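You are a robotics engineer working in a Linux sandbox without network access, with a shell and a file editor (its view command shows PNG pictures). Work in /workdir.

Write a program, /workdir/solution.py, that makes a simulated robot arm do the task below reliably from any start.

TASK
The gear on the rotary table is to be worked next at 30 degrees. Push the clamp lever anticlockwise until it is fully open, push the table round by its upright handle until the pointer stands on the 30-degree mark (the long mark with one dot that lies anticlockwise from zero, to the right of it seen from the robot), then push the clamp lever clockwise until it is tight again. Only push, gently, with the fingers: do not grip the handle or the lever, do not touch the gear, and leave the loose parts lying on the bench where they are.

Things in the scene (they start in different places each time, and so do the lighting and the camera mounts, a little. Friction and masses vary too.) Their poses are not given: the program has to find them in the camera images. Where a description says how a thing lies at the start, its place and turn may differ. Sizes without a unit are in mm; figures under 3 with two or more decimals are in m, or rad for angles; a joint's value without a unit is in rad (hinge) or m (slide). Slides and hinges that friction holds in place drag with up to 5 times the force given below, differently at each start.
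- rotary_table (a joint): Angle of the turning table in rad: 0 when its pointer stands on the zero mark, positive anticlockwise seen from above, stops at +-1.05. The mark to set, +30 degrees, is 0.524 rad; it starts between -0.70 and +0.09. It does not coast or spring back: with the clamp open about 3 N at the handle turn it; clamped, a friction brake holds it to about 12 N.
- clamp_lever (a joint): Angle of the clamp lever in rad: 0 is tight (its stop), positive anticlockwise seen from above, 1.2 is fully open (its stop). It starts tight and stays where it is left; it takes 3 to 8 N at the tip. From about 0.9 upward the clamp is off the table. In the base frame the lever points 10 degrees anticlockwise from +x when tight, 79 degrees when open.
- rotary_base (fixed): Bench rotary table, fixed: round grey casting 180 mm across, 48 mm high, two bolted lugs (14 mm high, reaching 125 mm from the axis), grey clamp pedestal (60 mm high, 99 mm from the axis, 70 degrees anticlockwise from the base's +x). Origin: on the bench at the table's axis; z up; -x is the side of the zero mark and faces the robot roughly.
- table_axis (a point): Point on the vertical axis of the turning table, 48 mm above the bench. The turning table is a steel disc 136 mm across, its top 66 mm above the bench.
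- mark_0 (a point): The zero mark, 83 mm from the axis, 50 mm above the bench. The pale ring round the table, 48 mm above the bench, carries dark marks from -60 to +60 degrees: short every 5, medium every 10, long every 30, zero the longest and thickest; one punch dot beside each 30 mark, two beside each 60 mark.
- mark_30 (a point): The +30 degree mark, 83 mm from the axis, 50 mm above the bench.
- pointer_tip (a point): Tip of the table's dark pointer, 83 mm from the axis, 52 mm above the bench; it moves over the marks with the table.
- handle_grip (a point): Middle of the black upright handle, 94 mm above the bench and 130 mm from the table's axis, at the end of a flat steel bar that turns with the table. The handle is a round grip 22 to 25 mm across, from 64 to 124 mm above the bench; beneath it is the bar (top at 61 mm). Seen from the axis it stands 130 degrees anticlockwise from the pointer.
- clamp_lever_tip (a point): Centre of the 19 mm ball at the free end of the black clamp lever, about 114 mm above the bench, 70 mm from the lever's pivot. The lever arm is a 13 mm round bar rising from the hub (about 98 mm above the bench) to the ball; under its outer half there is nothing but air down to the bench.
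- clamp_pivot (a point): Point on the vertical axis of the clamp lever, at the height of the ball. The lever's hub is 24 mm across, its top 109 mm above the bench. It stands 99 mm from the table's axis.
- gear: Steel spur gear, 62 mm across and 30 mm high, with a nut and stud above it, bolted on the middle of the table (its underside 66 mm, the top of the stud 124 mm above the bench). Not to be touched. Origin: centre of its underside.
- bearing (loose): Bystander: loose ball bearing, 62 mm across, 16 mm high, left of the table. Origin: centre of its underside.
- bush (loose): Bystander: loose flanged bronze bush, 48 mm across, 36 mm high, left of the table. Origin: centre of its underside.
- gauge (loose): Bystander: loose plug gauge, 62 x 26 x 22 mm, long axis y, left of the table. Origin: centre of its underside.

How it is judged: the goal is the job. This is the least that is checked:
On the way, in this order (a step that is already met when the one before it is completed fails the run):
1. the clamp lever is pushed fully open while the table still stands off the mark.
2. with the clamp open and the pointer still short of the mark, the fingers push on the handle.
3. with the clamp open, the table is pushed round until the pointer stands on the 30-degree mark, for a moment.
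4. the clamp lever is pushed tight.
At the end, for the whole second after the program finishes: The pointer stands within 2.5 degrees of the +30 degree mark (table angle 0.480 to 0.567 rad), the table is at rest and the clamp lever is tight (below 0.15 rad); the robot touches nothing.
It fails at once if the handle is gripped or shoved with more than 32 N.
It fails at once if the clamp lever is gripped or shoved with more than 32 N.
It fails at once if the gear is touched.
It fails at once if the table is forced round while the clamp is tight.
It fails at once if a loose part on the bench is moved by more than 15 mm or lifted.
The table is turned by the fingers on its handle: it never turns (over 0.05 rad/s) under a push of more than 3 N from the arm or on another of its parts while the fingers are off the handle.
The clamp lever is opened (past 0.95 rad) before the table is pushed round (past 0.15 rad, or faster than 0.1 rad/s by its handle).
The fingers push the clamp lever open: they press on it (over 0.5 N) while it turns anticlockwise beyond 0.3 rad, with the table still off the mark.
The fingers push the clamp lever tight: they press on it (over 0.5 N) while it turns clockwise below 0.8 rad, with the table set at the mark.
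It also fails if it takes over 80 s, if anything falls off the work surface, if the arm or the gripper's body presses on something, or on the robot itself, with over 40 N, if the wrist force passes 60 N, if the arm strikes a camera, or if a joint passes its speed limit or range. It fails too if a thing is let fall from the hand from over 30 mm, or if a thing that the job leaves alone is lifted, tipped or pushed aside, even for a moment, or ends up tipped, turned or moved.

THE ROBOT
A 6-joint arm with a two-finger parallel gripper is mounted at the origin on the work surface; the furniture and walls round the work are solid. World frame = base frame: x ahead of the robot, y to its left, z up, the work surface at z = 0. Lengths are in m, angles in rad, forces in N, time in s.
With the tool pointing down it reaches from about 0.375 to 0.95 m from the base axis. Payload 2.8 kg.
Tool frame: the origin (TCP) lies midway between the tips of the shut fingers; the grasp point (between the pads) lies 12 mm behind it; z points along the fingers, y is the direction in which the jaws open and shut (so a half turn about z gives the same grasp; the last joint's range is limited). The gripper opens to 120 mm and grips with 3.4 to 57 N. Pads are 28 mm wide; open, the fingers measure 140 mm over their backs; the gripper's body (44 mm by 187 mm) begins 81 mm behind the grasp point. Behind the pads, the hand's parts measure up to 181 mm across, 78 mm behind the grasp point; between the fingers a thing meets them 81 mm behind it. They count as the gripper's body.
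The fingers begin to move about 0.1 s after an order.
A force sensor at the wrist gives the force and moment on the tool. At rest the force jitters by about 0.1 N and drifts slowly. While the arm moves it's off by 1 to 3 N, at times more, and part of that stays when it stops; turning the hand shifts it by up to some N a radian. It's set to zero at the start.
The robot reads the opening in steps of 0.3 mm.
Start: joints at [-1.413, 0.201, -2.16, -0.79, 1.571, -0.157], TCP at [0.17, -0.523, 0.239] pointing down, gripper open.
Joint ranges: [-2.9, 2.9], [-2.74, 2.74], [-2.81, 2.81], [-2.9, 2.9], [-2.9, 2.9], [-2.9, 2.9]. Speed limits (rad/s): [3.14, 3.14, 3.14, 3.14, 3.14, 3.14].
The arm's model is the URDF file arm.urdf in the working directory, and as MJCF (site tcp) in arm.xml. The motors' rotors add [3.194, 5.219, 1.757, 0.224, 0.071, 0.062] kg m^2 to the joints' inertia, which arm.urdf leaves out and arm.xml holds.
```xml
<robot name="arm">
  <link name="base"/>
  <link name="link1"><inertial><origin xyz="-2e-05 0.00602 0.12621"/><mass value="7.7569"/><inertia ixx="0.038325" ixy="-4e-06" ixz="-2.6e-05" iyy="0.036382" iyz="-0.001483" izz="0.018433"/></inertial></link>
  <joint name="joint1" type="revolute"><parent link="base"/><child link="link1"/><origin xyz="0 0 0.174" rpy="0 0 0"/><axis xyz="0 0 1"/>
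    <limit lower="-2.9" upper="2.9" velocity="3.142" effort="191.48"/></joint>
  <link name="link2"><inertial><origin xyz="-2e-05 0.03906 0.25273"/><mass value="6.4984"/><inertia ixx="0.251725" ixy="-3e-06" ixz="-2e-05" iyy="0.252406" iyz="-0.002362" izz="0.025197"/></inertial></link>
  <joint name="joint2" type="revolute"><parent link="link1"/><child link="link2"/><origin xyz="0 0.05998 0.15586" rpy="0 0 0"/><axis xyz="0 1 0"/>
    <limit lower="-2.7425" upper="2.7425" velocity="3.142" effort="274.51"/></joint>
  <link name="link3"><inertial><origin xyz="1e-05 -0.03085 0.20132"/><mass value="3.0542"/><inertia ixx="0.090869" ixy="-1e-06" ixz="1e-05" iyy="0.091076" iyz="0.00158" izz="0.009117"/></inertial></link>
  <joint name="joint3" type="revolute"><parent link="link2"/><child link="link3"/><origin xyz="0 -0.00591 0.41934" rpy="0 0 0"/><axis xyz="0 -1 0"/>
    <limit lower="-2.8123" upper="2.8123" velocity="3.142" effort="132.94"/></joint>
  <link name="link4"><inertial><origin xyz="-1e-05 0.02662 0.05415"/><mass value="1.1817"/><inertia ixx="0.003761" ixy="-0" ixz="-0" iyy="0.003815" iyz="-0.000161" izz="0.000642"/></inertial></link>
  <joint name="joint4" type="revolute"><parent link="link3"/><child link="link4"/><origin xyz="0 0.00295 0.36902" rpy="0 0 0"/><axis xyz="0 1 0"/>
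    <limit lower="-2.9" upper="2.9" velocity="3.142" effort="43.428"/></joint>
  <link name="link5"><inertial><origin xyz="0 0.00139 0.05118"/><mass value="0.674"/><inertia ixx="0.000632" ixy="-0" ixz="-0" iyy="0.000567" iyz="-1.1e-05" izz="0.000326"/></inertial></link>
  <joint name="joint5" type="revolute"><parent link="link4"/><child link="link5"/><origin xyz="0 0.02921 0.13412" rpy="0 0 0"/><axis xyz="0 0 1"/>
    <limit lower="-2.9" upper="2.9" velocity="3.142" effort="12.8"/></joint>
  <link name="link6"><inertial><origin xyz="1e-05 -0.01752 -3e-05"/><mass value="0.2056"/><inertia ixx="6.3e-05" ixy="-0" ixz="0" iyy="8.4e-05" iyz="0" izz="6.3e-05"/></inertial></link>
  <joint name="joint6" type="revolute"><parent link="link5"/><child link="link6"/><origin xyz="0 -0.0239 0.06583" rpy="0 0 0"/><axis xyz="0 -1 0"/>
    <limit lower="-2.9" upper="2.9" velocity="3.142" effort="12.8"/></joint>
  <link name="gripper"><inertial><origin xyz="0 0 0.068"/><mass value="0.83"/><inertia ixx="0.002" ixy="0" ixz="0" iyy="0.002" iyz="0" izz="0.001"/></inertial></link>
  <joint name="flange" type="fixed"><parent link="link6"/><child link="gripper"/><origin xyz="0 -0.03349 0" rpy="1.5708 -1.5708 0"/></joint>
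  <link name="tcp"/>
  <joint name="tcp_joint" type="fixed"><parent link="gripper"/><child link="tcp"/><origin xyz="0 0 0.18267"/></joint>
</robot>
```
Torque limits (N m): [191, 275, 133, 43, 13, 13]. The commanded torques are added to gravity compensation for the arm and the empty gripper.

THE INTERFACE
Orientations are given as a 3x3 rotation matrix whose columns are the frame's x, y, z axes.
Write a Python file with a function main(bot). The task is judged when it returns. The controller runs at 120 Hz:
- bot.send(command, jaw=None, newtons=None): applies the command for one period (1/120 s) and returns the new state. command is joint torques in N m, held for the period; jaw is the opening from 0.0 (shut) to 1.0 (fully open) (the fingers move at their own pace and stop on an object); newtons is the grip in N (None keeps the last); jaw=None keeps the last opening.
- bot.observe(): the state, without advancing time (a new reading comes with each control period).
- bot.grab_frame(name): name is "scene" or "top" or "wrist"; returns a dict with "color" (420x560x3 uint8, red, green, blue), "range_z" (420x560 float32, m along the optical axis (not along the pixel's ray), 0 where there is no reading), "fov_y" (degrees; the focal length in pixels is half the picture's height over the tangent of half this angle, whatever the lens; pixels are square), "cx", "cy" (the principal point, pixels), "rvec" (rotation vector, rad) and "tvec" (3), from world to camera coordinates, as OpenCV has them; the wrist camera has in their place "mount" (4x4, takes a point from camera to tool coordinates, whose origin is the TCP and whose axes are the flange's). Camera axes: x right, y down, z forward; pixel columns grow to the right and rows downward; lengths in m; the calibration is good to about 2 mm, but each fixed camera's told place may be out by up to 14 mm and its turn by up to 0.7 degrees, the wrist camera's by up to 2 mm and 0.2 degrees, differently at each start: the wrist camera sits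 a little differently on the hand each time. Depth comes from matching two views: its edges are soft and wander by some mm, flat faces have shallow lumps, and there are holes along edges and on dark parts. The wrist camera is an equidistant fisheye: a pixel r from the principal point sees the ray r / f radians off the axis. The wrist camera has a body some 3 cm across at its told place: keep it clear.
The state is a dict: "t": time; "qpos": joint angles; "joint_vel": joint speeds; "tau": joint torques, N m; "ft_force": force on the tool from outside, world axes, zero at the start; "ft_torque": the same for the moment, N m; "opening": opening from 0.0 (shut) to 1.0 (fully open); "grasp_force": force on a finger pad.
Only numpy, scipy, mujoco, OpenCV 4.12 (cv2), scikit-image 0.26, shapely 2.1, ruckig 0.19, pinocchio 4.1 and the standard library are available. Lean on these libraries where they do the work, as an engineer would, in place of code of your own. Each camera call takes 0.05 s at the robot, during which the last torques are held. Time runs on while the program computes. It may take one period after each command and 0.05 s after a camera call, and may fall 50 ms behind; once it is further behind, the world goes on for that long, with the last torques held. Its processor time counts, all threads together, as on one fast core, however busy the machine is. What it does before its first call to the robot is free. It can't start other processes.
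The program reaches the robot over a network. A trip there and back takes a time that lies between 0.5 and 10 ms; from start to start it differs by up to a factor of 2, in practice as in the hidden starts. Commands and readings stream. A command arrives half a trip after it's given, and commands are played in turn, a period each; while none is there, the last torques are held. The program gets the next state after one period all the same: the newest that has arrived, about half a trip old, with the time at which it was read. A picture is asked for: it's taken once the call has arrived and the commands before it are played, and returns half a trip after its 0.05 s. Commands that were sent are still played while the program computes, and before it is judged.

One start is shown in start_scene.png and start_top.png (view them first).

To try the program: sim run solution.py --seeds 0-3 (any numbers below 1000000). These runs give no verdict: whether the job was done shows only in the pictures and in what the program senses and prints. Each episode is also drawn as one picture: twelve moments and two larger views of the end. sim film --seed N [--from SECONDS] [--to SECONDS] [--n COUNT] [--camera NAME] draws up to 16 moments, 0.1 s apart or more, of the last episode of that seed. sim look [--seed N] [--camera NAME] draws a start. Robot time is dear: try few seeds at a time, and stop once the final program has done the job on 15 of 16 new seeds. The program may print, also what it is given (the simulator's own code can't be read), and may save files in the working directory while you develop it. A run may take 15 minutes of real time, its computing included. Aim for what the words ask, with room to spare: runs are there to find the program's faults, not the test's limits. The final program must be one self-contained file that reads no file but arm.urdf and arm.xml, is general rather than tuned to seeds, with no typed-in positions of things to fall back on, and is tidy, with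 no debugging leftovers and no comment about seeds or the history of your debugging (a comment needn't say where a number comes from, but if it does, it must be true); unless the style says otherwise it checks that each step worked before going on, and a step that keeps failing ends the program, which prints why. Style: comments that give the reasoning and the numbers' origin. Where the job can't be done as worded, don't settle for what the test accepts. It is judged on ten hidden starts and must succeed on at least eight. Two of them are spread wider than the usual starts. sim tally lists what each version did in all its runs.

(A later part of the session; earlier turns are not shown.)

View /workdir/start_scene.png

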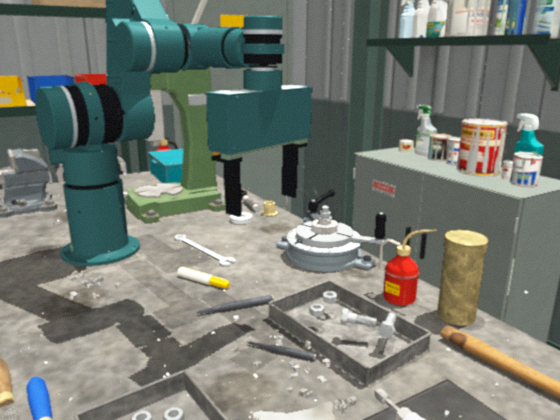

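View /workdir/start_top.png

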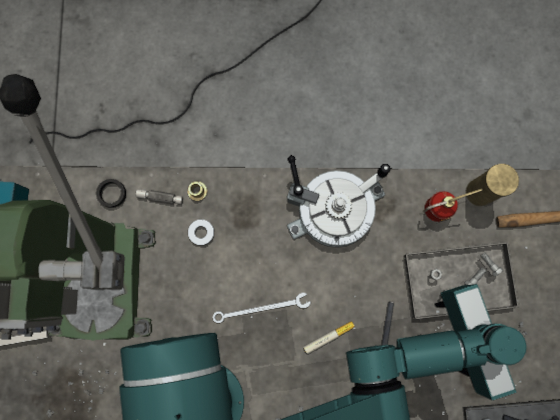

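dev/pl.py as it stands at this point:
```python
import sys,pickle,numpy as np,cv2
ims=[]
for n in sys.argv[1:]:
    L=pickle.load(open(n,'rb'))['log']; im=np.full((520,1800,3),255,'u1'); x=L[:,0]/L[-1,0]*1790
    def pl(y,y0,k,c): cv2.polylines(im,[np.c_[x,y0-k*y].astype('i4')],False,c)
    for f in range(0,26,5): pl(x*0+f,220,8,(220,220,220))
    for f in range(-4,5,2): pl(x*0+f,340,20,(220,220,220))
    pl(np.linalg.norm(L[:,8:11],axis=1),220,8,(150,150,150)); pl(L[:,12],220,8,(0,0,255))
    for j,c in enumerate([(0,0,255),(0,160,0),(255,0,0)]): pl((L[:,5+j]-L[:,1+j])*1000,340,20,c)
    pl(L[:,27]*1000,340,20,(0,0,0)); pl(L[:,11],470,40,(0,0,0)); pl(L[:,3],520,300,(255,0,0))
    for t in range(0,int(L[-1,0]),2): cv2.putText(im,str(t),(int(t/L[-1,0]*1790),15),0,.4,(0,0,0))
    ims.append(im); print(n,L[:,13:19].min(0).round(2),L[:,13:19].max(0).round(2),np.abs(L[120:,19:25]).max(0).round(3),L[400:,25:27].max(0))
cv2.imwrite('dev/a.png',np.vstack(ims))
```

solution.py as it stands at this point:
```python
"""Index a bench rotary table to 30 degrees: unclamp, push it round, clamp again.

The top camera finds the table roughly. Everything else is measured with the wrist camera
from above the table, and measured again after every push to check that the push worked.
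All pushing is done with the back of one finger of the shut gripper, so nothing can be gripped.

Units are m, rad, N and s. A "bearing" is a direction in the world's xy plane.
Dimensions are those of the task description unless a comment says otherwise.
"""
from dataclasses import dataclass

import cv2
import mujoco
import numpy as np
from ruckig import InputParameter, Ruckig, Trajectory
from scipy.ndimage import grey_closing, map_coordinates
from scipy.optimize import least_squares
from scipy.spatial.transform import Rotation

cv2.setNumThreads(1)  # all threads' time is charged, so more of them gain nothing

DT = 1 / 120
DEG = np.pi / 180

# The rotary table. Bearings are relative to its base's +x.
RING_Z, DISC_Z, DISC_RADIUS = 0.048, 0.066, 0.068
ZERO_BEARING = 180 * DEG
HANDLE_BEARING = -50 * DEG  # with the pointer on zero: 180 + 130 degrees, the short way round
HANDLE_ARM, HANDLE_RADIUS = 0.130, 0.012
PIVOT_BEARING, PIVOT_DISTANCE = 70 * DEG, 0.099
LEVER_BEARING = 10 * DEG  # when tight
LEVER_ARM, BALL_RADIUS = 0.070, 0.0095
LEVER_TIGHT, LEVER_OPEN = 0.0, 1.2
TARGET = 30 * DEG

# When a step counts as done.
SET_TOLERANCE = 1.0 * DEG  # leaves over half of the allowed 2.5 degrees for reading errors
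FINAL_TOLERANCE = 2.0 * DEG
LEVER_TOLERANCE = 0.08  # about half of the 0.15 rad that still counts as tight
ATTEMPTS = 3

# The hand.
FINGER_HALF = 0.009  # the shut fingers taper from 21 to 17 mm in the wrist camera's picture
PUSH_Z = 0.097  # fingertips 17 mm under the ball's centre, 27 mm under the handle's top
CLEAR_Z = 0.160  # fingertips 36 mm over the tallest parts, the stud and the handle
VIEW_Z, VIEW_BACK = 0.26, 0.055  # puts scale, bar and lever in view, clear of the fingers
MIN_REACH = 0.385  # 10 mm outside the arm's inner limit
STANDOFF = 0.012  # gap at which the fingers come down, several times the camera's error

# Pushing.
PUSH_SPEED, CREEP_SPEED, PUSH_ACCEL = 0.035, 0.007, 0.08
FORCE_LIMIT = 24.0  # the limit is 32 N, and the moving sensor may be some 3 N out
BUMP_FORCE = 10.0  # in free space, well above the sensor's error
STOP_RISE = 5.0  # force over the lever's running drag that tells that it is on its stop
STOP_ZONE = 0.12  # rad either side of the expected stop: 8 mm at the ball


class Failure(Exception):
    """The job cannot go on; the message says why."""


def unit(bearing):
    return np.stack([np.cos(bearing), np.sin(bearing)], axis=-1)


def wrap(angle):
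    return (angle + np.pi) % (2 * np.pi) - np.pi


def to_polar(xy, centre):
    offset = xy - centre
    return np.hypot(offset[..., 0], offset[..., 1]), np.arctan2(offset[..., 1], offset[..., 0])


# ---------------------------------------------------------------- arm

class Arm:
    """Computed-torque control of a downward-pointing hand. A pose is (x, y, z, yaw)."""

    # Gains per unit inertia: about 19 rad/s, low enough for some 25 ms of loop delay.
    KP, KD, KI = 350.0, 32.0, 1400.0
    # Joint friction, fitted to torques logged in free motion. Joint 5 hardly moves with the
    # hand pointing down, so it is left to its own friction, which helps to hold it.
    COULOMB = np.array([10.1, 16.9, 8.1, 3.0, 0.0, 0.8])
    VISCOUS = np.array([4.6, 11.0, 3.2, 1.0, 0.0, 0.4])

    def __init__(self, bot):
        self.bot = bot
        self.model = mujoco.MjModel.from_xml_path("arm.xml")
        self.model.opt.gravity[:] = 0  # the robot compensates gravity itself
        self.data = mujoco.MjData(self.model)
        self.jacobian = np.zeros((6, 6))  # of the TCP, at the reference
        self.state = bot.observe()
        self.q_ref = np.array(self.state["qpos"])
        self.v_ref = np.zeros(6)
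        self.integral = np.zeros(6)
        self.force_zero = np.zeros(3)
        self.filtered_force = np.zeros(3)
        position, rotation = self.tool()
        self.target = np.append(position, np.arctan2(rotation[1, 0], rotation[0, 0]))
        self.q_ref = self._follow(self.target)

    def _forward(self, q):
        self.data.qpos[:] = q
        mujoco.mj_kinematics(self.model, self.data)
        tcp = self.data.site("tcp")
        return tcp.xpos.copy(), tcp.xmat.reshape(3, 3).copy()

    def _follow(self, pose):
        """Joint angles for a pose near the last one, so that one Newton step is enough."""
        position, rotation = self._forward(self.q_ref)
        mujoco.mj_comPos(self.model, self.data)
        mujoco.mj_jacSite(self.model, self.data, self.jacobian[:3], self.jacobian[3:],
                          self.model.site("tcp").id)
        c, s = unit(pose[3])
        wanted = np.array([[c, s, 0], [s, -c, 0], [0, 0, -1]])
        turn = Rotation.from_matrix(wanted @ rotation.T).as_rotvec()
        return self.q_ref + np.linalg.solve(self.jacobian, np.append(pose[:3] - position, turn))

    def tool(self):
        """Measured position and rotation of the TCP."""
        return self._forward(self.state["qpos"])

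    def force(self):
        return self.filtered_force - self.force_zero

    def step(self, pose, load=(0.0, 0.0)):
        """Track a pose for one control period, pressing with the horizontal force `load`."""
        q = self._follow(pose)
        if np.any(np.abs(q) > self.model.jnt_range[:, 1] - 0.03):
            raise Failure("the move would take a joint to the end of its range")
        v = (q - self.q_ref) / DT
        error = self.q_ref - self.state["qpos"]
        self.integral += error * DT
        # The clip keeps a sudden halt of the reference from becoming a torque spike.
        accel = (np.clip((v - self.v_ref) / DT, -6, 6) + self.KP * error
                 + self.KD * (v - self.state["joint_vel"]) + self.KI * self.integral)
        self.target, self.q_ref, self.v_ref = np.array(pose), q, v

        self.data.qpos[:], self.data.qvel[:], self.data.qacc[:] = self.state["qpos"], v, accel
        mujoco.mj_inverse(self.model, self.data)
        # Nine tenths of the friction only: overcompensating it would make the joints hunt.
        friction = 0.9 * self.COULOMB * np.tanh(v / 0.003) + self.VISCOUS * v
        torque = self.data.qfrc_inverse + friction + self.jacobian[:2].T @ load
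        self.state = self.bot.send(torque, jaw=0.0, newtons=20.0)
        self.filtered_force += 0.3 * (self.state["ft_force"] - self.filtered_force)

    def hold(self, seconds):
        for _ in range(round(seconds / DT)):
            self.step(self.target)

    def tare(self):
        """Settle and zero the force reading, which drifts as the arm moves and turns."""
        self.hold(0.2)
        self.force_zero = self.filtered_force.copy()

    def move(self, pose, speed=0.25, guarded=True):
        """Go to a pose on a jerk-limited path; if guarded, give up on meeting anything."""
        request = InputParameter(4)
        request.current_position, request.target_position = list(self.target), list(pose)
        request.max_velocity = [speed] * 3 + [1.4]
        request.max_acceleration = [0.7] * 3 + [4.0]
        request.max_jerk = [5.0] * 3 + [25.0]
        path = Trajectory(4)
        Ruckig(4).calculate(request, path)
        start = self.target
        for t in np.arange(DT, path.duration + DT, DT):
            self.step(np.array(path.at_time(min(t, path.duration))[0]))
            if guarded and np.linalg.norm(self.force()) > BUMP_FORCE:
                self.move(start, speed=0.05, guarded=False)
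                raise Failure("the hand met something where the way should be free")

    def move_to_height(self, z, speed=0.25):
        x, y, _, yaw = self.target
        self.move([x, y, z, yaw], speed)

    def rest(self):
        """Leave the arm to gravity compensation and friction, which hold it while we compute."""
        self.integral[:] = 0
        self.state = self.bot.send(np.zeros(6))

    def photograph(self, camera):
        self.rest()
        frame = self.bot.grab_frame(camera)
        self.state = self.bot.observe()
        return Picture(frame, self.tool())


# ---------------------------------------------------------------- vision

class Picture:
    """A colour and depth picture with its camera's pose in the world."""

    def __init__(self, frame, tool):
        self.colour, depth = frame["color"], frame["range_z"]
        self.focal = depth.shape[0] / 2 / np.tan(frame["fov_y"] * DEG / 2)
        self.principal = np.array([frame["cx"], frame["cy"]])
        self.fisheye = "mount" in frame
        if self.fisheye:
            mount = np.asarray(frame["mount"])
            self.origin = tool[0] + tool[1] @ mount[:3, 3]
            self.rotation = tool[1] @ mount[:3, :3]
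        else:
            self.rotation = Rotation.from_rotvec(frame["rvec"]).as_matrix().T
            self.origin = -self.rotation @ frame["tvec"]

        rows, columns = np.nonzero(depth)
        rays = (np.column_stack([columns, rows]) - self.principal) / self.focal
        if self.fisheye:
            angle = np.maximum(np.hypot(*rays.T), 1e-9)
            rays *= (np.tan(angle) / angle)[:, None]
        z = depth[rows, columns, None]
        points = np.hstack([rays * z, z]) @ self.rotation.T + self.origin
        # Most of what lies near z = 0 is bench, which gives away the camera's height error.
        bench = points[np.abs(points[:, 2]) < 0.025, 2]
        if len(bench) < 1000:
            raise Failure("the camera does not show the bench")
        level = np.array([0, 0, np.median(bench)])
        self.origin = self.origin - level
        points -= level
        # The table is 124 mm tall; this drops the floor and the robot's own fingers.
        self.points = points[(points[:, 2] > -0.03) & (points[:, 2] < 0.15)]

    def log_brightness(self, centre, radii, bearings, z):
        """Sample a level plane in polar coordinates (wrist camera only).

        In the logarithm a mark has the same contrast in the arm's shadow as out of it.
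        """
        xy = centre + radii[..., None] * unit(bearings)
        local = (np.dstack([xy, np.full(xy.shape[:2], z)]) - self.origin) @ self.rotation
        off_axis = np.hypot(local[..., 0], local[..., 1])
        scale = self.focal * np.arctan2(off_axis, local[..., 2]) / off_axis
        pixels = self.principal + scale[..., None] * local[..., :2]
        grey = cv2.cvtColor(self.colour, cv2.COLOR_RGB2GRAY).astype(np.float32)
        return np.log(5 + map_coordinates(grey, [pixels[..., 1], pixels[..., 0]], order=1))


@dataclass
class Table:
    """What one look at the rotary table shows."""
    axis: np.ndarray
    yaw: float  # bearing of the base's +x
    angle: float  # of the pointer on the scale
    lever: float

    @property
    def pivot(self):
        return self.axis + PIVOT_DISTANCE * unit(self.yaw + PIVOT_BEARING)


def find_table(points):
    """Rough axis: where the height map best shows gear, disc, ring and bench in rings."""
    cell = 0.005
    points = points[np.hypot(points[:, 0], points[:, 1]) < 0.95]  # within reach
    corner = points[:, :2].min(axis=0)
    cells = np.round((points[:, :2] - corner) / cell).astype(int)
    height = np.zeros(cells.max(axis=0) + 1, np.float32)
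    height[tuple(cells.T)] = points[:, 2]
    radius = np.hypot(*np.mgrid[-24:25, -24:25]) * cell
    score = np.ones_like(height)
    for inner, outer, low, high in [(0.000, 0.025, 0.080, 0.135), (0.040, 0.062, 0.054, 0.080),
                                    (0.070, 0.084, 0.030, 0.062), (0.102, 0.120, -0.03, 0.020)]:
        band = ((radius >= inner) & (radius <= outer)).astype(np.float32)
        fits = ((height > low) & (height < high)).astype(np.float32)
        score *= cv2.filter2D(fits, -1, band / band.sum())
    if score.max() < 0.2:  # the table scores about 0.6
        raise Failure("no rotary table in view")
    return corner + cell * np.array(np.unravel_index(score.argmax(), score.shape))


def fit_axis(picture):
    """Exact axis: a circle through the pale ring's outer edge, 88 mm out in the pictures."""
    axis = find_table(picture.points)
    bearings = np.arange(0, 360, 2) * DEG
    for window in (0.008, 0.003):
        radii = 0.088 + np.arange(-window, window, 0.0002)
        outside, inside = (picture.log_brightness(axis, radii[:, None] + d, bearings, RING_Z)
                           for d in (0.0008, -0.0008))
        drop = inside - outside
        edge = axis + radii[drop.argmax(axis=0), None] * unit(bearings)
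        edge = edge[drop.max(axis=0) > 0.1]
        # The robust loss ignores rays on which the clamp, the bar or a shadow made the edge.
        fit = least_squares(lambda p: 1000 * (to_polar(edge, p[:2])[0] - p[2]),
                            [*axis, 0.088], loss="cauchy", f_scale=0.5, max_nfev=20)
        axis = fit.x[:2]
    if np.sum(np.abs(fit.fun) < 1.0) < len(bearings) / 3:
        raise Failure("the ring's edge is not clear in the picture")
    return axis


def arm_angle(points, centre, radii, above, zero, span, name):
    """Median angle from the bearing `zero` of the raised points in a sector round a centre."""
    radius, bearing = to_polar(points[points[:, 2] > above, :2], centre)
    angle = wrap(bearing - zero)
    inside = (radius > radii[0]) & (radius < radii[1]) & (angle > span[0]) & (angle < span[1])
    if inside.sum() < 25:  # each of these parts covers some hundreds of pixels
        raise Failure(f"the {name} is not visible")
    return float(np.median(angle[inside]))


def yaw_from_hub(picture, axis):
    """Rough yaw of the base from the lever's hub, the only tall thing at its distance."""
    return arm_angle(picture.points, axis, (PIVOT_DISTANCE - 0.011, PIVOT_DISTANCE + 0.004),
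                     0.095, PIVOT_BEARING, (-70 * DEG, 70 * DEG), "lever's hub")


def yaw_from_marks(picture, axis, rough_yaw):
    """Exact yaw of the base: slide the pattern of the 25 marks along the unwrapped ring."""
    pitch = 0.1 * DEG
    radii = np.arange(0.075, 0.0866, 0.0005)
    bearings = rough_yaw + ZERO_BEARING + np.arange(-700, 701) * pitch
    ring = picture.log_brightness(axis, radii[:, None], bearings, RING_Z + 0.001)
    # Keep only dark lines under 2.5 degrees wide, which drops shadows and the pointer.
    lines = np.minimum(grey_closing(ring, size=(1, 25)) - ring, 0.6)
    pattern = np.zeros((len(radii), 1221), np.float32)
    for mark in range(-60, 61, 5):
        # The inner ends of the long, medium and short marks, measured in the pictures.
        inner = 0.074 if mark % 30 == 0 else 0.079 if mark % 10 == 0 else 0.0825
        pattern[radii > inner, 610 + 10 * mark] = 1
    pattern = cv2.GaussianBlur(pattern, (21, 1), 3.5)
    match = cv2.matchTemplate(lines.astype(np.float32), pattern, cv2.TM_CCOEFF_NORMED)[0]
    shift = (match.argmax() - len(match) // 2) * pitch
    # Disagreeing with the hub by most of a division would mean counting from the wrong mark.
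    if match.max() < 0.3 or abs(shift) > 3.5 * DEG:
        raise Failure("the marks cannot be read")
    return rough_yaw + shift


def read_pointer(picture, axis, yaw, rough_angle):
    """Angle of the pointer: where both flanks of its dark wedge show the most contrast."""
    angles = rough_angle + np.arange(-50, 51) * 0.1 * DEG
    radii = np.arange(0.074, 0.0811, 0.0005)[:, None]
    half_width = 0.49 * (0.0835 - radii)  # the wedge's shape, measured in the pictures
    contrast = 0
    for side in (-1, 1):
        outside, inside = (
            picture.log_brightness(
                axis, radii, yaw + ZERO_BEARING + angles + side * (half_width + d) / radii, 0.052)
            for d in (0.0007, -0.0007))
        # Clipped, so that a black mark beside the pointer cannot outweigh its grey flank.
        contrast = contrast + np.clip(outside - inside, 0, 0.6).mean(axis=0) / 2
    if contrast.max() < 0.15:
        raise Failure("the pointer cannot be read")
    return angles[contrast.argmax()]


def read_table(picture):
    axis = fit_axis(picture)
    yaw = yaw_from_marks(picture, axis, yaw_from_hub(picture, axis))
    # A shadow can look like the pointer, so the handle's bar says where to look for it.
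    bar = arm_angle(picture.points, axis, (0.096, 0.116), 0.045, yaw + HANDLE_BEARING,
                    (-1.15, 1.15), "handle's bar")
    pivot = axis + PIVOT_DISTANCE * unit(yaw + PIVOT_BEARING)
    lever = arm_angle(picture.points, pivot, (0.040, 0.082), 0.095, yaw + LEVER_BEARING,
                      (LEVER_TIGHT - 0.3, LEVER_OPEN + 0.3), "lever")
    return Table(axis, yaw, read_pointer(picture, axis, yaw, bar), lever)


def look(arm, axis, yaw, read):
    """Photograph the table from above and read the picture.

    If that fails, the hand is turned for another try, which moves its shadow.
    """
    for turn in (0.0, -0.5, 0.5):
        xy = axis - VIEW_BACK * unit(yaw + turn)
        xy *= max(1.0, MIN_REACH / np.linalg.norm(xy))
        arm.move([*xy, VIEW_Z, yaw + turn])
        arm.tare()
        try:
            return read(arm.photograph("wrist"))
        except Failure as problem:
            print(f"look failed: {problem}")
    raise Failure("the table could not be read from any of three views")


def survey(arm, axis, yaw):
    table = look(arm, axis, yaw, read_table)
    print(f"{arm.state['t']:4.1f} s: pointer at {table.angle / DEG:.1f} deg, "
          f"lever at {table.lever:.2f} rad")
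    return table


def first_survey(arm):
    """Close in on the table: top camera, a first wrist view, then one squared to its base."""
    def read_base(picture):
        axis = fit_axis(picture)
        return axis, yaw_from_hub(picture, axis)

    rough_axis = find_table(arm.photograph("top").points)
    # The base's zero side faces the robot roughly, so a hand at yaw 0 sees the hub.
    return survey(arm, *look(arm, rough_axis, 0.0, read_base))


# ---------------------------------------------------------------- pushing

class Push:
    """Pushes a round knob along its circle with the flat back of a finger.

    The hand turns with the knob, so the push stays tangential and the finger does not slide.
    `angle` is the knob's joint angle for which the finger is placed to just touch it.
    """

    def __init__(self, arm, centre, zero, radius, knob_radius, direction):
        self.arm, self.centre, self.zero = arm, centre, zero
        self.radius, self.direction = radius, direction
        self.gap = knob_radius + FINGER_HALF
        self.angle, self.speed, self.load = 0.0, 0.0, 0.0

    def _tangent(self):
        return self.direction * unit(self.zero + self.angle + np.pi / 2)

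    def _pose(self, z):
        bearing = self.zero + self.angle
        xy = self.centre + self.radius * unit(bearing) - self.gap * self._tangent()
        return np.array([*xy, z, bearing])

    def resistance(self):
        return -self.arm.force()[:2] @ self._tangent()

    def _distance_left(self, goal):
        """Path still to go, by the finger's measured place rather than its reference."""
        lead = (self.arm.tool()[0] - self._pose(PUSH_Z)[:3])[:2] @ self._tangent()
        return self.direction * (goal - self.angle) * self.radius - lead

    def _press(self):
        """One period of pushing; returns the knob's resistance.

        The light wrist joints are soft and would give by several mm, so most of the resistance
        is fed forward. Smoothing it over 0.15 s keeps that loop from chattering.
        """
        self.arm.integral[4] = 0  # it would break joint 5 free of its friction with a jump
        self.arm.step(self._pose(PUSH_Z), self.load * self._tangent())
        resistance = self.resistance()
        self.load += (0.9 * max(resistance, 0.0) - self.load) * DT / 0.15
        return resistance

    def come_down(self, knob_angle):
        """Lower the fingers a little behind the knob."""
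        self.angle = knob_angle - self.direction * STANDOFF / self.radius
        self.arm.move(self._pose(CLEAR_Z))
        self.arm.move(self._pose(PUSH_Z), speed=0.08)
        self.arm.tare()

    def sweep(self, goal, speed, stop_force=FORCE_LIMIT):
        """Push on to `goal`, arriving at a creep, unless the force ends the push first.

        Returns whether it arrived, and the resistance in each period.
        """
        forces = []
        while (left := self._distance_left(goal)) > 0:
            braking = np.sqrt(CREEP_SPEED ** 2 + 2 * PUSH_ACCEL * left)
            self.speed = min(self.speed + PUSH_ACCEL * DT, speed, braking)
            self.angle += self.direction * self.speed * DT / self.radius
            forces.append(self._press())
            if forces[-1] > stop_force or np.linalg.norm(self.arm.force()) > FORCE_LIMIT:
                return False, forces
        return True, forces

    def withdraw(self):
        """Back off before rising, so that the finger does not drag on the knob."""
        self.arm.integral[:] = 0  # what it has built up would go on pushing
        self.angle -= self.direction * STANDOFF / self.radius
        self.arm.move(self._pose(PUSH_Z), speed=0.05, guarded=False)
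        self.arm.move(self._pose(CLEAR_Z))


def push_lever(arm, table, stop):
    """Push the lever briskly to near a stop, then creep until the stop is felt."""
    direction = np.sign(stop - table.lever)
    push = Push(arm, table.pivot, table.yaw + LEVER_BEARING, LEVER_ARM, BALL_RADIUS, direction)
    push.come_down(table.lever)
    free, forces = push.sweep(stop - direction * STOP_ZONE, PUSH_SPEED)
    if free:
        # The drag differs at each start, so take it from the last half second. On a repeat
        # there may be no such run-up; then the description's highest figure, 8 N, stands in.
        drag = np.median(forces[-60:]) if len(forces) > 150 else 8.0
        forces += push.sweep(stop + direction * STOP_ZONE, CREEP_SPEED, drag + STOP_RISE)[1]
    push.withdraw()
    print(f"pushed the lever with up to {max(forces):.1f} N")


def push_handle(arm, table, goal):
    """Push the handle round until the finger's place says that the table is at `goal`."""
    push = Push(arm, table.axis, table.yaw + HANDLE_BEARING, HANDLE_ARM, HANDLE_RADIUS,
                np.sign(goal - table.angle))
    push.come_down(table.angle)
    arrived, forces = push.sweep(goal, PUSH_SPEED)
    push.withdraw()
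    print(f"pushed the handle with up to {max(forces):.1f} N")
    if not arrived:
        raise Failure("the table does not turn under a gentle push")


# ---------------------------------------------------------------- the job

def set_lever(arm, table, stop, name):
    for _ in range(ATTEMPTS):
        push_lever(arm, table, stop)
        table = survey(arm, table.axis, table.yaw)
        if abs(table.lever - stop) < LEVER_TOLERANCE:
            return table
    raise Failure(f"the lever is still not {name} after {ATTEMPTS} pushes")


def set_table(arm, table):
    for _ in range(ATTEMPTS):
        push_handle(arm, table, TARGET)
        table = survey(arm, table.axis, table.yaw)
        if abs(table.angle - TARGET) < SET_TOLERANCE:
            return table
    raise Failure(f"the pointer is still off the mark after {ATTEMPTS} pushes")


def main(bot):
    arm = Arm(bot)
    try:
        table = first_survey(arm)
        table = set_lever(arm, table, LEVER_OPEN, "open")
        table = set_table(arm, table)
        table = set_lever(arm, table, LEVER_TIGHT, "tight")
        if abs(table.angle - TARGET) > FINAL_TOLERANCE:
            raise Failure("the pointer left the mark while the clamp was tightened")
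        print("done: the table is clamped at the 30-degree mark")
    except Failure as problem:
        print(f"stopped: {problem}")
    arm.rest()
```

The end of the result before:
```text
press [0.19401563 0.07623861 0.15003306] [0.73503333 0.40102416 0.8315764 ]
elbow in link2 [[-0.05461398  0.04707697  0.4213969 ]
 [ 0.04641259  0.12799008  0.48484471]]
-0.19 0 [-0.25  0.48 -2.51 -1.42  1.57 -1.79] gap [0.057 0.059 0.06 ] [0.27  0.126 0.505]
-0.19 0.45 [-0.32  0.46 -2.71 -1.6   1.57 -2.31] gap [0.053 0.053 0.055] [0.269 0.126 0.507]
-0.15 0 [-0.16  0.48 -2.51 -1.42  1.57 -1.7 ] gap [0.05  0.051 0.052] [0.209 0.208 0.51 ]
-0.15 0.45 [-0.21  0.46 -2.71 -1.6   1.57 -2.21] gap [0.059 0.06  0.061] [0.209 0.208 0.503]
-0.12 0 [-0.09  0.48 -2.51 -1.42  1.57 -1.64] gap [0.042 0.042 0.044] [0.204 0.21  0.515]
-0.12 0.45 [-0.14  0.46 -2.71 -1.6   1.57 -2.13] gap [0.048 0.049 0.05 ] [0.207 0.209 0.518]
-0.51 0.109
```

```bash
cd /workdir; python - <<'E'
s=open('solution.py').read()
def rep(a,b):
    global s
    assert s.count(a)==1,a
    s=s.replace(a,b)
rep('''        wanted = np.array([[c, s, 0], [s, -c, 0], [0, 0, -1]])
        turn = Rotation.from_matrix(wanted @ rotation.T).as_rotvec()
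''','''        upright = np.array([[c, s, 0], [s, -c, 0], [0, 0, -1]])
        # The open lever may lie inside the upright hand's reach. There the hand leans, so
        # that the wrist stays further out and the elbow off its stop.
        reach, bearing = to_polar(pose[:2], 0)
        lean = max(MIN_REACH - reach, 0) / HAND_LENGTH * np.append(unit(bearing + np.pi / 2), 0)
        turn = (Rotation.from_rotvec(lean) * Rotation.from_matrix(upright @ rotation.T)).as_rotvec()
''')
rep('''MIN_REACH = 0.385  # 10 mm outside the arm's inner limit
''','''MIN_REACH = 0.385  # 10 mm outside the inner limit of the upright hand
HAND_LENGTH = 0.216  # from joint 6 to the TCP, in arm.urdf
''')
rep('''        self.integral += error * DT
''','''        if np.abs(error).max() > 0.1:  # the wrist sensor cannot feel a blocked elbow
            raise Failure("the arm does not follow its path")
        self.integral += error * DT
''')
rep('''    direction = np.sign(stop - table.lever)
''','''    direction = 1 if stop == LEVER_OPEN else -1
''')
rep("push.come_down(table.lever)","push.come_down(np.clip(table.lever, LEVER_TIGHT, LEVER_OPEN))")
rep('''    """Push the handle round until the finger's place says that the table is at `goal`."""''','''    """Push the handle towards the mark until the finger's place says it is at `goal`."""''')
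rep("np.sign(goal - table.angle))","np.sign(TARGET - table.angle))")
rep("max(forces):.1f} N\")\n    if not","max(forces, default=0):.1f} N\")\n    if not")
rep('''    for _ in range(ATTEMPTS):
        push_handle(arm, table, TARGET)
''','''    goal = TARGET
    for _ in range(ATTEMPTS):
        push_handle(arm, table, goal)
''')
rep('''            return table
    raise Failure(f"the pointer''','''            return table
        # A miss comes mostly from the camera's mounting error and would repeat, so aim off.
        goal += TARGET - table.angle
    raise Failure(f"the pointer''')
rep("the table scores about 0.6","the table scores 0.6 to 0.8")
rep('''    if match.max() < 0.3 or''','''    # A good match is about 0.8.
    if match.max() < 0.4 or''')
rep('''    # Disagreeing with the hub by most of a division would mean counting from the wrong mark.
    # A good match is about 0.8.
''','''    # A good match is about 0.8. Disagreeing with the hub by most of a division would mean
    # counting from the wrong mark.
''')
rep("if contrast.max() < 0.15:","if contrast.max() < 0.15:  # the pointer gives 0.3 to 0.5")
open('solution.py','w').write(s)
E
cat > dev/fault.py <<'E'

MIN_REACH=0.45
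_ph=push_handle
def push_handle(arm,table,goal): _ph(arm,table,goal+2.0*DEG)
_sw=Push.sweep; _n=[0]
def sweep(self,goal,speed,*a):
    _n[0]+=1
    return (True,[0.]) if _n[0]==2 else _sw(self,goal,speed,*a)
Push.sweep=sweep
_rt=read_table; _k=[0]
def read_table(p):
    _k[0]+=1
    if _k[0] in (1,2): 
        print(_rt(p)); raise Failure('injected')
    return _rt(p)
E
rm dev/r_*; cat solution.py dev/fault.py dev/tail.py > dev/run.py; sim run dev/run.py --seeds 2;python dev/pl.py dev/r_*.pkl
```

View /workdir/dev/a.png

```text
seed 2: ran (41.67 s, 0.21 s of it while the program computed)
  peaks (forces smoothed over 0.04 s; joint_speed as a share of its limit): {'wrist_N': 16.42, 'joint_speed': 0.48}
  printed:
    Table(axis=array([ 0.4249705 , -0.19849447]), yaw=np.float64(0.08751919299294517), angle=np.float64(0.07135325431204598), lever=0.007102685210154558)
    look failed: injected
    Table(axis=array([ 0.4243741 , -0.19780457]), yaw=np.float64(0.08891770544640928), angle=np.float64(0.07417178336714525), lever=0.016977404985481837)
    look failed: injected
     5.5 s: pointer at 4.0 deg, lever at 0.01 rad
    pushed the lever with up to 5.4 N
    13.6 s: pointer at 4.0 deg, lever at 1.08 rad
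    pushed the lever with up to 13.4 N
    21.1 s: pointer at 4.1 deg, lever at 1.18 rad
    pushed the handle with up to 10.0 N
    28.6 s: pointer at 31.7 deg, lever at 1.19 rad
    pushed the handle with up to 8.3 N
    34.5 s: pointer at 28.9 deg, lever at 1.20 rad
    pushed the handle with up to 9.4 N
    40.3 s: pointer at 31.2 deg, lever at 1.19 rad
    stopped: the pointer is still off the mark after 3 pushes
    dev/r_438_191.pkl
seed 2 drawn, picture: /workdir/pics/film_17_2.png
1 run
dev/r_438_191.pkl [-1.41 -0.08 -2.45 -1.38  1.56 -1.72] [-0.26  0.61 -2.08 -0.67  1.58  0.11] [0.004 0.004 0.005 0.011 0.011 0.01 ] [4.23051299e-03 7.69264966e+00]
```

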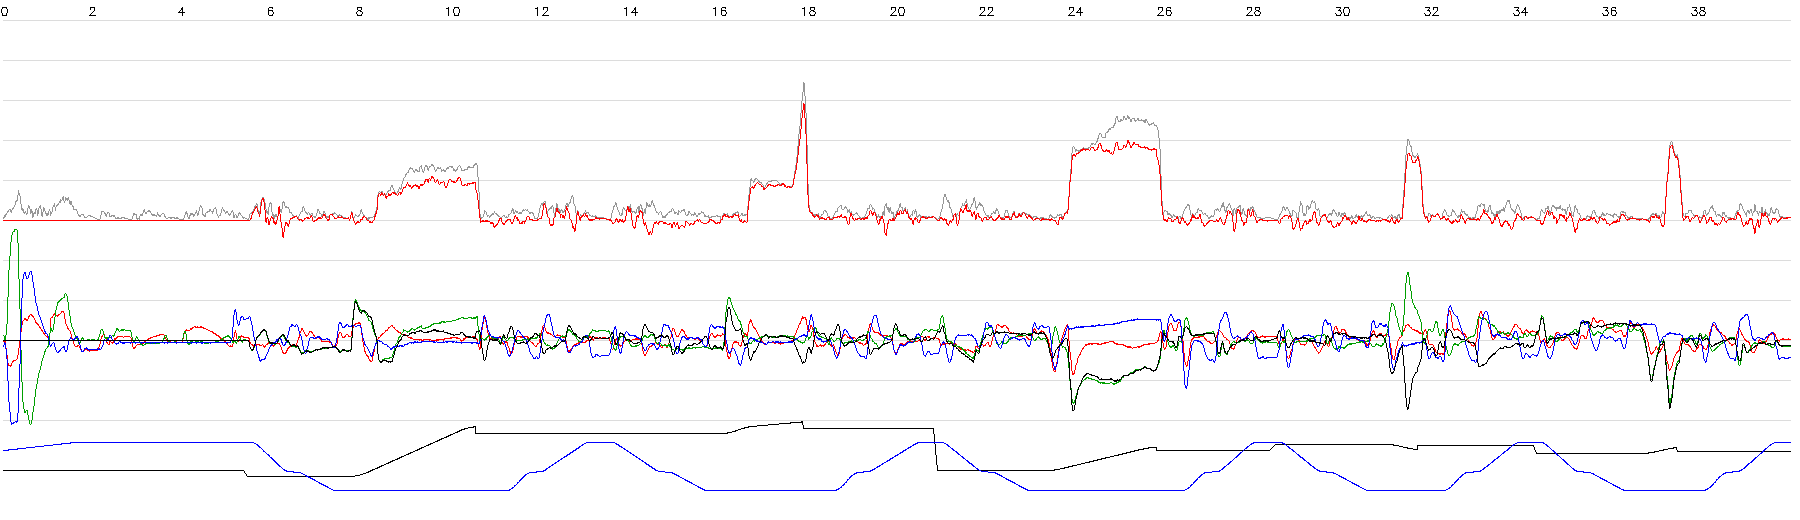

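```bash
cd /workdir; python - <<'E'
s=open('solution.py').read()
def rep(a,b):
    global s
    assert s.count(a)==1,a
    s=s.replace(a,b)
rep('''    goal = TARGET
    for _ in range(ATTEMPTS):
        push_handle(arm, table, goal)
''','''    goal, goal_for = TARGET, {}
    for _ in range(ATTEMPTS):
        direction = np.sign(TARGET - table.angle)
        goal = goal_for.get(direction, goal)
        push_handle(arm, table, direction, goal)
''')
rep('''        # A miss comes mostly from the camera's mounting error and would repeat, so aim off.
        goal += TARGET - table.angle
''','''        # A miss would repeat, so aim off by as much. An error in the handle's or the finger's
        # thickness changes sign with the side pushed, so each direction keeps its own aim.
        goal += TARGET - table.angle
        goal_for[direction] = goal
''')
rep("def push_handle(arm, table, goal):","def push_handle(arm, table, direction, goal):")
rep('''HANDLE_RADIUS,
                np.sign(TARGET - table.angle))''','HANDLE_RADIUS, direction)')
rep("Push the handle towards the mark until the finger's place says it is at","Push the handle round until the finger's place says that the table is at")
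rep("ATTEMPTS = 3","ATTEMPTS = 4  # a repeat takes some 7 s, and a run without any under 35 of the 80 s")
open('solution.py','w').write(s)
E
sed -i 's/def push_handle(arm,table,goal): _ph(arm,table,goal/def push_handle(arm,table,d,goal): _ph(arm,table,d,goal/' dev/fault.py
cat solution.py dev/fault.py dev/tail.py > dev/run.py; sim run dev/run.py --seeds 2; awk 'length>100' solution.py
```

```text
seed 2: ran (45.53 s, 0.33 s of it while the program computed)
  peaks (forces smoothed over 0.04 s; joint_speed as a share of its limit): {'wrist_N': 15.44, 'joint_speed': 0.48}
  printed:
    Table(axis=array([ 0.42489612, -0.19849109]), yaw=np.float64(0.08855116415889062), angle=np.float64(0.0700564065177327), lever=-0.0003686105377425086)
    look failed: injected
    Table(axis=array([ 0.42433269, -0.19775233]), yaw=np.float64(0.08947742450445303), angle=np.float64(0.07289113590415086), lever=-0.0043936623184153145)
    look failed: injected
     5.6 s: pointer at 3.7 deg, lever at 0.02 rad
    pushed the lever with up to 5.4 N
    13.6 s: pointer at 4.0 deg, lever at 1.08 rad
    pushed the lever with up to 13.1 N
    21.1 s: pointer at 4.0 deg, lever at 1.20 rad
    pushed the handle with up to 9.8 N
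    28.7 s: pointer at 31.5 deg, lever at 1.20 rad
    pushed the handle with up to 8.1 N
    34.6 s: pointer at 29.4 deg, lever at 1.22 rad
    pushed the lever with up to 10.2 N
    44.2 s: pointer at 29.5 deg, lever at -0.02 rad
    done: the table is clamped at the 30-degree mark
    dev/r_438_191.pkl
seed 2 drawn, picture: /workdir/pics/film_18_2.png
1 run
```

```bash
cd /workdir; sim run solution.py --seeds 100-107
```

```text
seed 100: ran (30.7 s, 0.25 s of it while the program computed)
  peaks (forces smoothed over 0.04 s; joint_speed as a share of its limit): {'wrist_N': 15.38, 'joint_speed': 0.44}
  printed:
     2.6 s: pointer at 5.0 deg, lever at -0.01 rad
    pushed the lever with up to 9.2 N
    12.2 s: pointer at 5.1 deg, lever at 1.21 rad
    pushed the handle with up to 9.0 N
    19.6 s: pointer at 29.7 deg, lever at 1.21 rad
    pushed the lever with up to 10.3 N
    29.3 s: pointer at 29.5 deg, lever at -0.02 rad
    done: the table is clamped at the 30-degree mark
seed 101: ran (33.08 s, 0.25 s of it while the program computed)
  peaks (forces smoothed over 0.04 s; joint_speed as a share of its limit): {'wrist_N': 13.49, 'joint_speed': 0.41}
  printed:
     2.8 s: pointer at -22.5 deg, lever at -0.01 rad
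    pushed the lever with up to 9.1 N
    12.3 s: pointer at -22.7 deg, lever at 1.21 rad
    pushed the handle with up to 10.7 N
    21.7 s: pointer at 30.2 deg, lever at 1.20 rad
    pushed the lever with up to 11.3 N
    31.7 s: pointer at 29.9 deg, lever at -0.02 rad
    done: the table is clamped at the 30-degree mark
seed 102: ran (31.82 s, 0.29 s of it while the program computed)
  peaks (forces smoothed over 0.04 s; joint_speed as a share of its limit): {'wrist_N': 13.79, 'joint_speed': 0.47}
  printed:
     3.3 s: pointer at 1.4 deg, lever at -0.02 rad
    pushed the lever with up to 9.9 N
    12.9 s: pointer at 1.4 deg, lever at 1.21 rad
    pushed the handle with up to 6.6 N
    20.6 s: pointer at 30.6 deg, lever at 1.20 rad
    pushed the lever with up to 10.9 N
    30.4 s: pointer at 30.3 deg, lever at -0.03 rad
    done: the table is clamped at the 30-degree mark
seed 103: ran (33.37 s, 0.28 s of it while the program computed)
  peaks (forces smoothed over 0.04 s; joint_speed as a share of its limit): {'wrist_N': 15.39, 'joint_speed': 0.42}
  printed:
     2.9 s: pointer at -28.9 deg, lever at -0.03 rad
    pushed the lever with up to 9.0 N
    12.4 s: pointer at -28.7 deg, lever at 1.20 rad
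    pushed the handle with up to 9.7 N
    22.4 s: pointer at 29.6 deg, lever at 1.19 rad
    pushed the lever with up to 10.3 N
    32.1 s: pointer at 29.8 deg, lever at -0.03 rad
    done: the table is clamped at the 30-degree mark
seed 104: ran (33.01 s, 0.17 s of it while the program computed)
  peaks (forces smoothed over 0.04 s; joint_speed as a share of its limit): {'wrist_N': 14.91, 'joint_speed': 0.42}
  printed:
     2.7 s: pointer at -23.5 deg, lever at -0.01 rad
    pushed the lever with up to 9.2 N
    12.2 s: pointer at -23.6 deg, lever at 1.21 rad
    pushed the handle with up to 7.2 N
    21.8 s: pointer at 30.4 deg, lever at 1.21 rad
    pushed the lever with up to 10.9 N
    31.6 s: pointer at 30.3 deg, lever at -0.02 rad
    done: the table is clamped at the 30-degree mark
seed 105: ran (33.08 s, 0.18 s of it while the program computed)
  peaks (forces smoothed over 0.04 s; joint_speed as a share of its limit): {'wrist_N': 12.87, 'joint_speed': 0.43}
  printed:
     3.2 s: pointer at -19.5 deg, lever at -0.01 rad
    pushed the lever with up to 10.7 N
    12.8 s: pointer at -19.6 deg, lever at 1.18 rad
    pushed the handle with up to 7.8 N
    22.2 s: pointer at 30.1 deg, lever at 1.19 rad
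    pushed the lever with up to 10.9 N
    31.8 s: pointer at 30.0 deg, lever at -0.04 rad
    done: the table is clamped at the 30-degree mark
seed 106: ran (31.69 s, 0.19 s of it while the program computed)
  peaks (forces smoothed over 0.04 s; joint_speed as a share of its limit): {'wrist_N': 13.52, 'joint_speed': 0.45}
  printed:
     2.6 s: pointer at -7.7 deg, lever at -0.03 rad
    pushed the lever with up to 9.9 N
    12.1 s: pointer at -7.7 deg, lever at 1.21 rad
    pushed the handle with up to 9.6 N
    20.6 s: pointer at 30.6 deg, lever at 1.20 rad
    pushed the lever with up to 10.7 N
    30.3 s: pointer at 30.8 deg, lever at -0.03 rad
    done: the table is clamped at the 30-degree mark
seed 107: ran (33.22 s, 0.22 s of it while the program computed)
  peaks (forces smoothed over 0.04 s; joint_speed as a share of its limit): {'wrist_N': 14.54, 'joint_speed': 0.42}
  printed:
     2.6 s: pointer at -27.6 deg, lever at -0.00 rad
    pushed the lever with up to 9.3 N
    12.2 s: pointer at -27.4 deg, lever at 1.21 rad
    pushed the handle with up to 9.2 N
    22.1 s: pointer at 30.1 deg, lever at 1.18 rad
    pushed the lever with up to 10.1 N
    31.8 s: pointer at 30.4 deg, lever at -0.02 rad
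    done: the table is clamped at the 30-degree mark
seed 100 drawn, picture: /workdir/pics/film_26_100.png
seed 101 drawn, picture: /workdir/pics/film_26_101.png
seed 102 drawn, picture: /workdir/pics/film_26_102.png
seed 103 drawn, picture: /workdir/pics/film_26_103.png
seed 104 drawn, picture: /workdir/pics/film_26_104.png
seed 105 drawn, picture: /workdir/pics/film_26_105.png
seed 106 drawn, picture: /workdir/pics/film_26_106.png
seed 107 drawn, picture: /workdir/pics/film_26_107.png
8 run
```

```bash
cd /workdir; sim run solution.py --seeds 108-115 | grep -v drawn; python - <<'E'
import cv2,glob,numpy as np
ims=[cv2.imread(glob.glob(f'pics/film_*_{s}.png')[0])[735:985,0:480] for s in range(100,116)]
cv2.imwrite('dev/a.png',np.vstack([np.hstack(ims[i:i+4]) for i in range(0,16,4)]))
E
sim tally solution.py
```

View /workdir/dev/a.png

```text
seed 108: ran (32.94 s, 0.28 s of it while the program computed)
  peaks (forces smoothed over 0.04 s; joint_speed as a share of its limit): {'wrist_N': 13.36, 'joint_speed': 0.42}
  printed:
     2.5 s: pointer at -24.7 deg, lever at -0.03 rad
    pushed the lever with up to 9.1 N
    12.0 s: pointer at -24.5 deg, lever at 1.20 rad
    pushed the handle with up to 10.5 N
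    21.8 s: pointer at 30.3 deg, lever at 1.19 rad
    pushed the lever with up to 11.0 N
    31.6 s: pointer at 30.2 deg, lever at -0.03 rad
    done: the table is clamped at the 30-degree mark
seed 109: ran (31.27 s, 0.31 s of it while the program computed)
  peaks (forces smoothed over 0.04 s; joint_speed as a share of its limit): {'wrist_N': 14.33, 'joint_speed': 0.4}
  printed:
     3.0 s: pointer at 3.4 deg, lever at -0.01 rad
    pushed the lever with up to 10.0 N
    12.9 s: pointer at 3.1 deg, lever at 1.20 rad
    pushed the handle with up to 9.4 N
    20.4 s: pointer at 29.5 deg, lever at 1.20 rad
    pushed the lever with up to 10.4 N
    29.9 s: pointer at 29.1 deg, lever at -0.02 rad
    done: the table is clamped at the 30-degree mark
seed 110: ran (32.56 s, 0.31 s of it while the program computed)
  peaks (forces smoothed over 0.04 s; joint_speed as a share of its limit): {'wrist_N': 14.66, 'joint_speed': 0.43}
  printed:
     2.6 s: pointer at -20.2 deg, lever at 0.01 rad
    pushed the lever with up to 8.6 N
    12.0 s: pointer at -20.2 deg, lever at 1.21 rad
    pushed the handle with up to 9.2 N
    21.5 s: pointer at 30.3 deg, lever at 1.21 rad
    pushed the lever with up to 10.2 N
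    31.2 s: pointer at 30.0 deg, lever at -0.03 rad
    done: the table is clamped at the 30-degree mark
seed 111: ran (33.23 s, 0.28 s of it while the program computed)
  peaks (forces smoothed over 0.04 s; joint_speed as a share of its limit): {'wrist_N': 16.4, 'joint_speed': 0.42}
  printed:
     2.7 s: pointer at -26.4 deg, lever at -0.01 rad
    pushed the lever with up to 8.9 N
    12.2 s: pointer at -26.5 deg, lever at 1.21 rad
    pushed the handle with up to 9.7 N
    22.1 s: pointer at 30.2 deg, lever at 1.20 rad
    pushed the lever with up to 10.6 N
    31.9 s: pointer at 30.0 deg, lever at -0.03 rad
    done: the table is clamped at the 30-degree mark
seed 112: ran (33.99 s, 0.25 s of it while the program computed)
  peaks (forces smoothed over 0.04 s; joint_speed as a share of its limit): {'wrist_N': 14.03, 'joint_speed': 0.4}
  printed:
     3.0 s: pointer at -31.6 deg, lever at 0.01 rad
    pushed the lever with up to 9.5 N
    12.7 s: pointer at -31.4 deg, lever at 1.21 rad
    pushed the handle with up to 9.9 N
    22.9 s: pointer at 30.3 deg, lever at 1.21 rad
    pushed the lever with up to 10.3 N
    32.6 s: pointer at 30.2 deg, lever at -0.02 rad
    done: the table is clamped at the 30-degree mark
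seed 113: ran (31.58 s, 0.26 s of it while the program computed)
  peaks (forces smoothed over 0.04 s; joint_speed as a share of its limit): {'wrist_N': 12.34, 'joint_speed': 0.43}
  printed:
     2.7 s: pointer at -2.8 deg, lever at 0.03 rad
    pushed the lever with up to 10.1 N
    12.6 s: pointer at -3.0 deg, lever at 1.21 rad
    pushed the handle with up to 9.5 N
    20.6 s: pointer at 30.2 deg, lever at 1.21 rad
    pushed the lever with up to 10.1 N
    30.2 s: pointer at 30.2 deg, lever at -0.00 rad
    done: the table is clamped at the 30-degree mark
seed 114: ran (31.32 s, 0.28 s of it while the program computed)
  peaks (forces smoothed over 0.04 s; joint_speed as a share of its limit): {'wrist_N': 16.41, 'joint_speed': 0.44}
  printed:
     2.6 s: pointer at -2.3 deg, lever at -0.02 rad
    pushed the lever with up to 9.3 N
    12.1 s: pointer at -2.4 deg, lever at 1.20 rad
    pushed the handle with up to 4.8 N
    20.1 s: pointer at 30.5 deg, lever at 1.21 rad
    pushed the lever with up to 10.8 N
    29.9 s: pointer at 30.4 deg, lever at -0.02 rad
    done: the table is clamped at the 30-degree mark
seed 115: ran (32.58 s, 0.31 s of it while the program computed)
  peaks (forces smoothed over 0.04 s; joint_speed as a share of its limit): {'wrist_N': 14.44, 'joint_speed': 0.45}
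  printed:
     2.9 s: pointer at -11.7 deg, lever at 0.01 rad
    pushed the lever with up to 10.0 N
    12.7 s: pointer at -11.5 deg, lever at 1.21 rad
    pushed the handle with up to 7.9 N
    21.5 s: pointer at 30.7 deg, lever at 1.22 rad
    pushed the lever with up to 10.5 N
    31.2 s: pointer at 30.6 deg, lever at -0.02 rad
    done: the table is clamped at the 30-degree mark
8 run
version 1, dev/dump.py: 1 runs, on seeds 0; peak wrist force 0 N, highest fall 0 mm, largest shift of a thing to be left alone 0 mm
version 2, dev/e1.py: 4 runs, on seeds 0-3; peak wrist force 1 N, highest fall 0 mm, largest shift of a thing to be left alone 0 mm
version 3, dev/run.py: 2 runs, on seeds 2-3; peak wrist force 13 N, highest fall 0 mm, largest shift of a thing to be left alone 0 mm
version 4, dev/run.py: 2 runs, on seeds 2-3; peak wrist force 15 N, highest fall 0 mm, largest shift of a thing to be left alone 0 mm
version 5, dev/run.py: 3 runs, on seeds 0-2; peak wrist force 14 N, highest fall 0 mm, largest shift of a thing to be left alone 0 mm
version 6, dev/run.py: 4 runs, on seeds 4-7; peak wrist force 15 N, highest fall 0 mm, largest shift of a thing to be left alone 0 mm
version 7, dev/run.py: 1 runs, on seeds 2; peak wrist force 16 N, highest fall 0 mm, largest shift of a thing to be left alone 0 mm
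version 8, dev/run.py: 1 runs, on seeds 2; peak wrist force 15 N, highest fall 0 mm, largest shift of a thing to be left alone 0 mm
version 9, solution.py as it stands: 16 runs, on seeds 100-115; peak wrist force 16 N, highest fall 0 mm, largest shift of a thing to be left alone 0 mm
```

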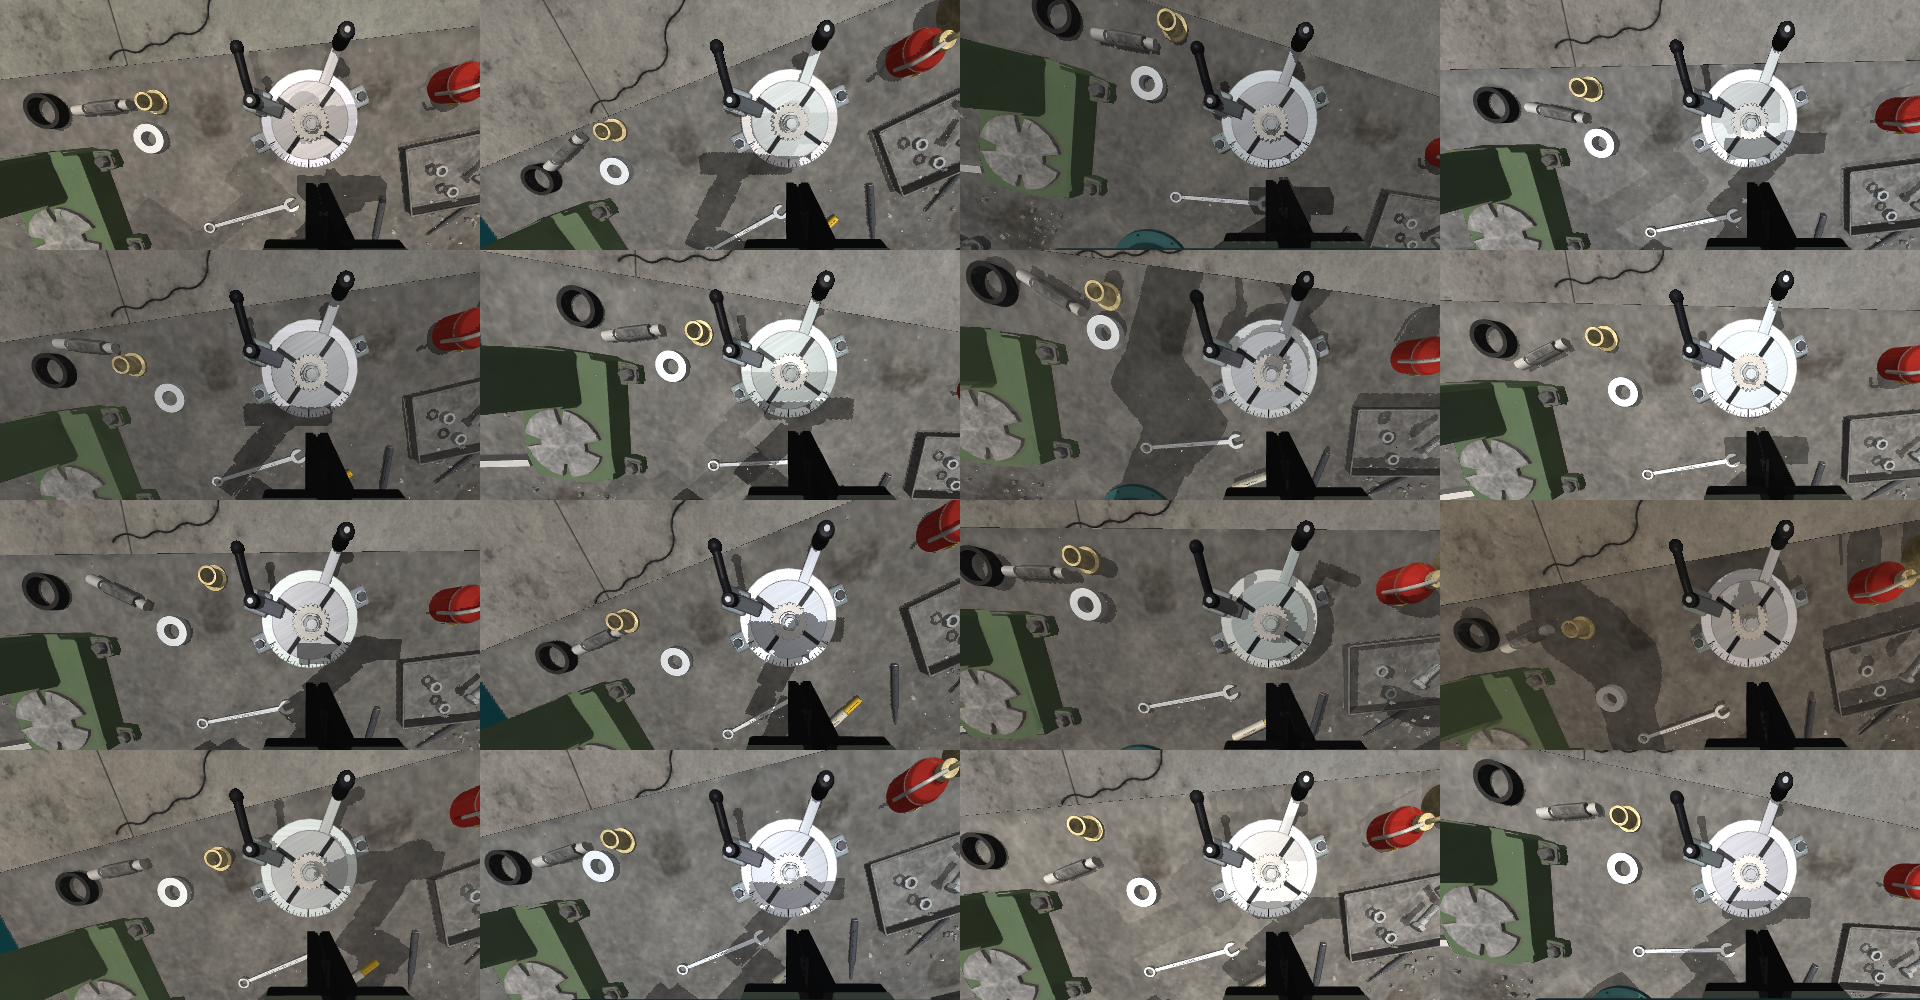

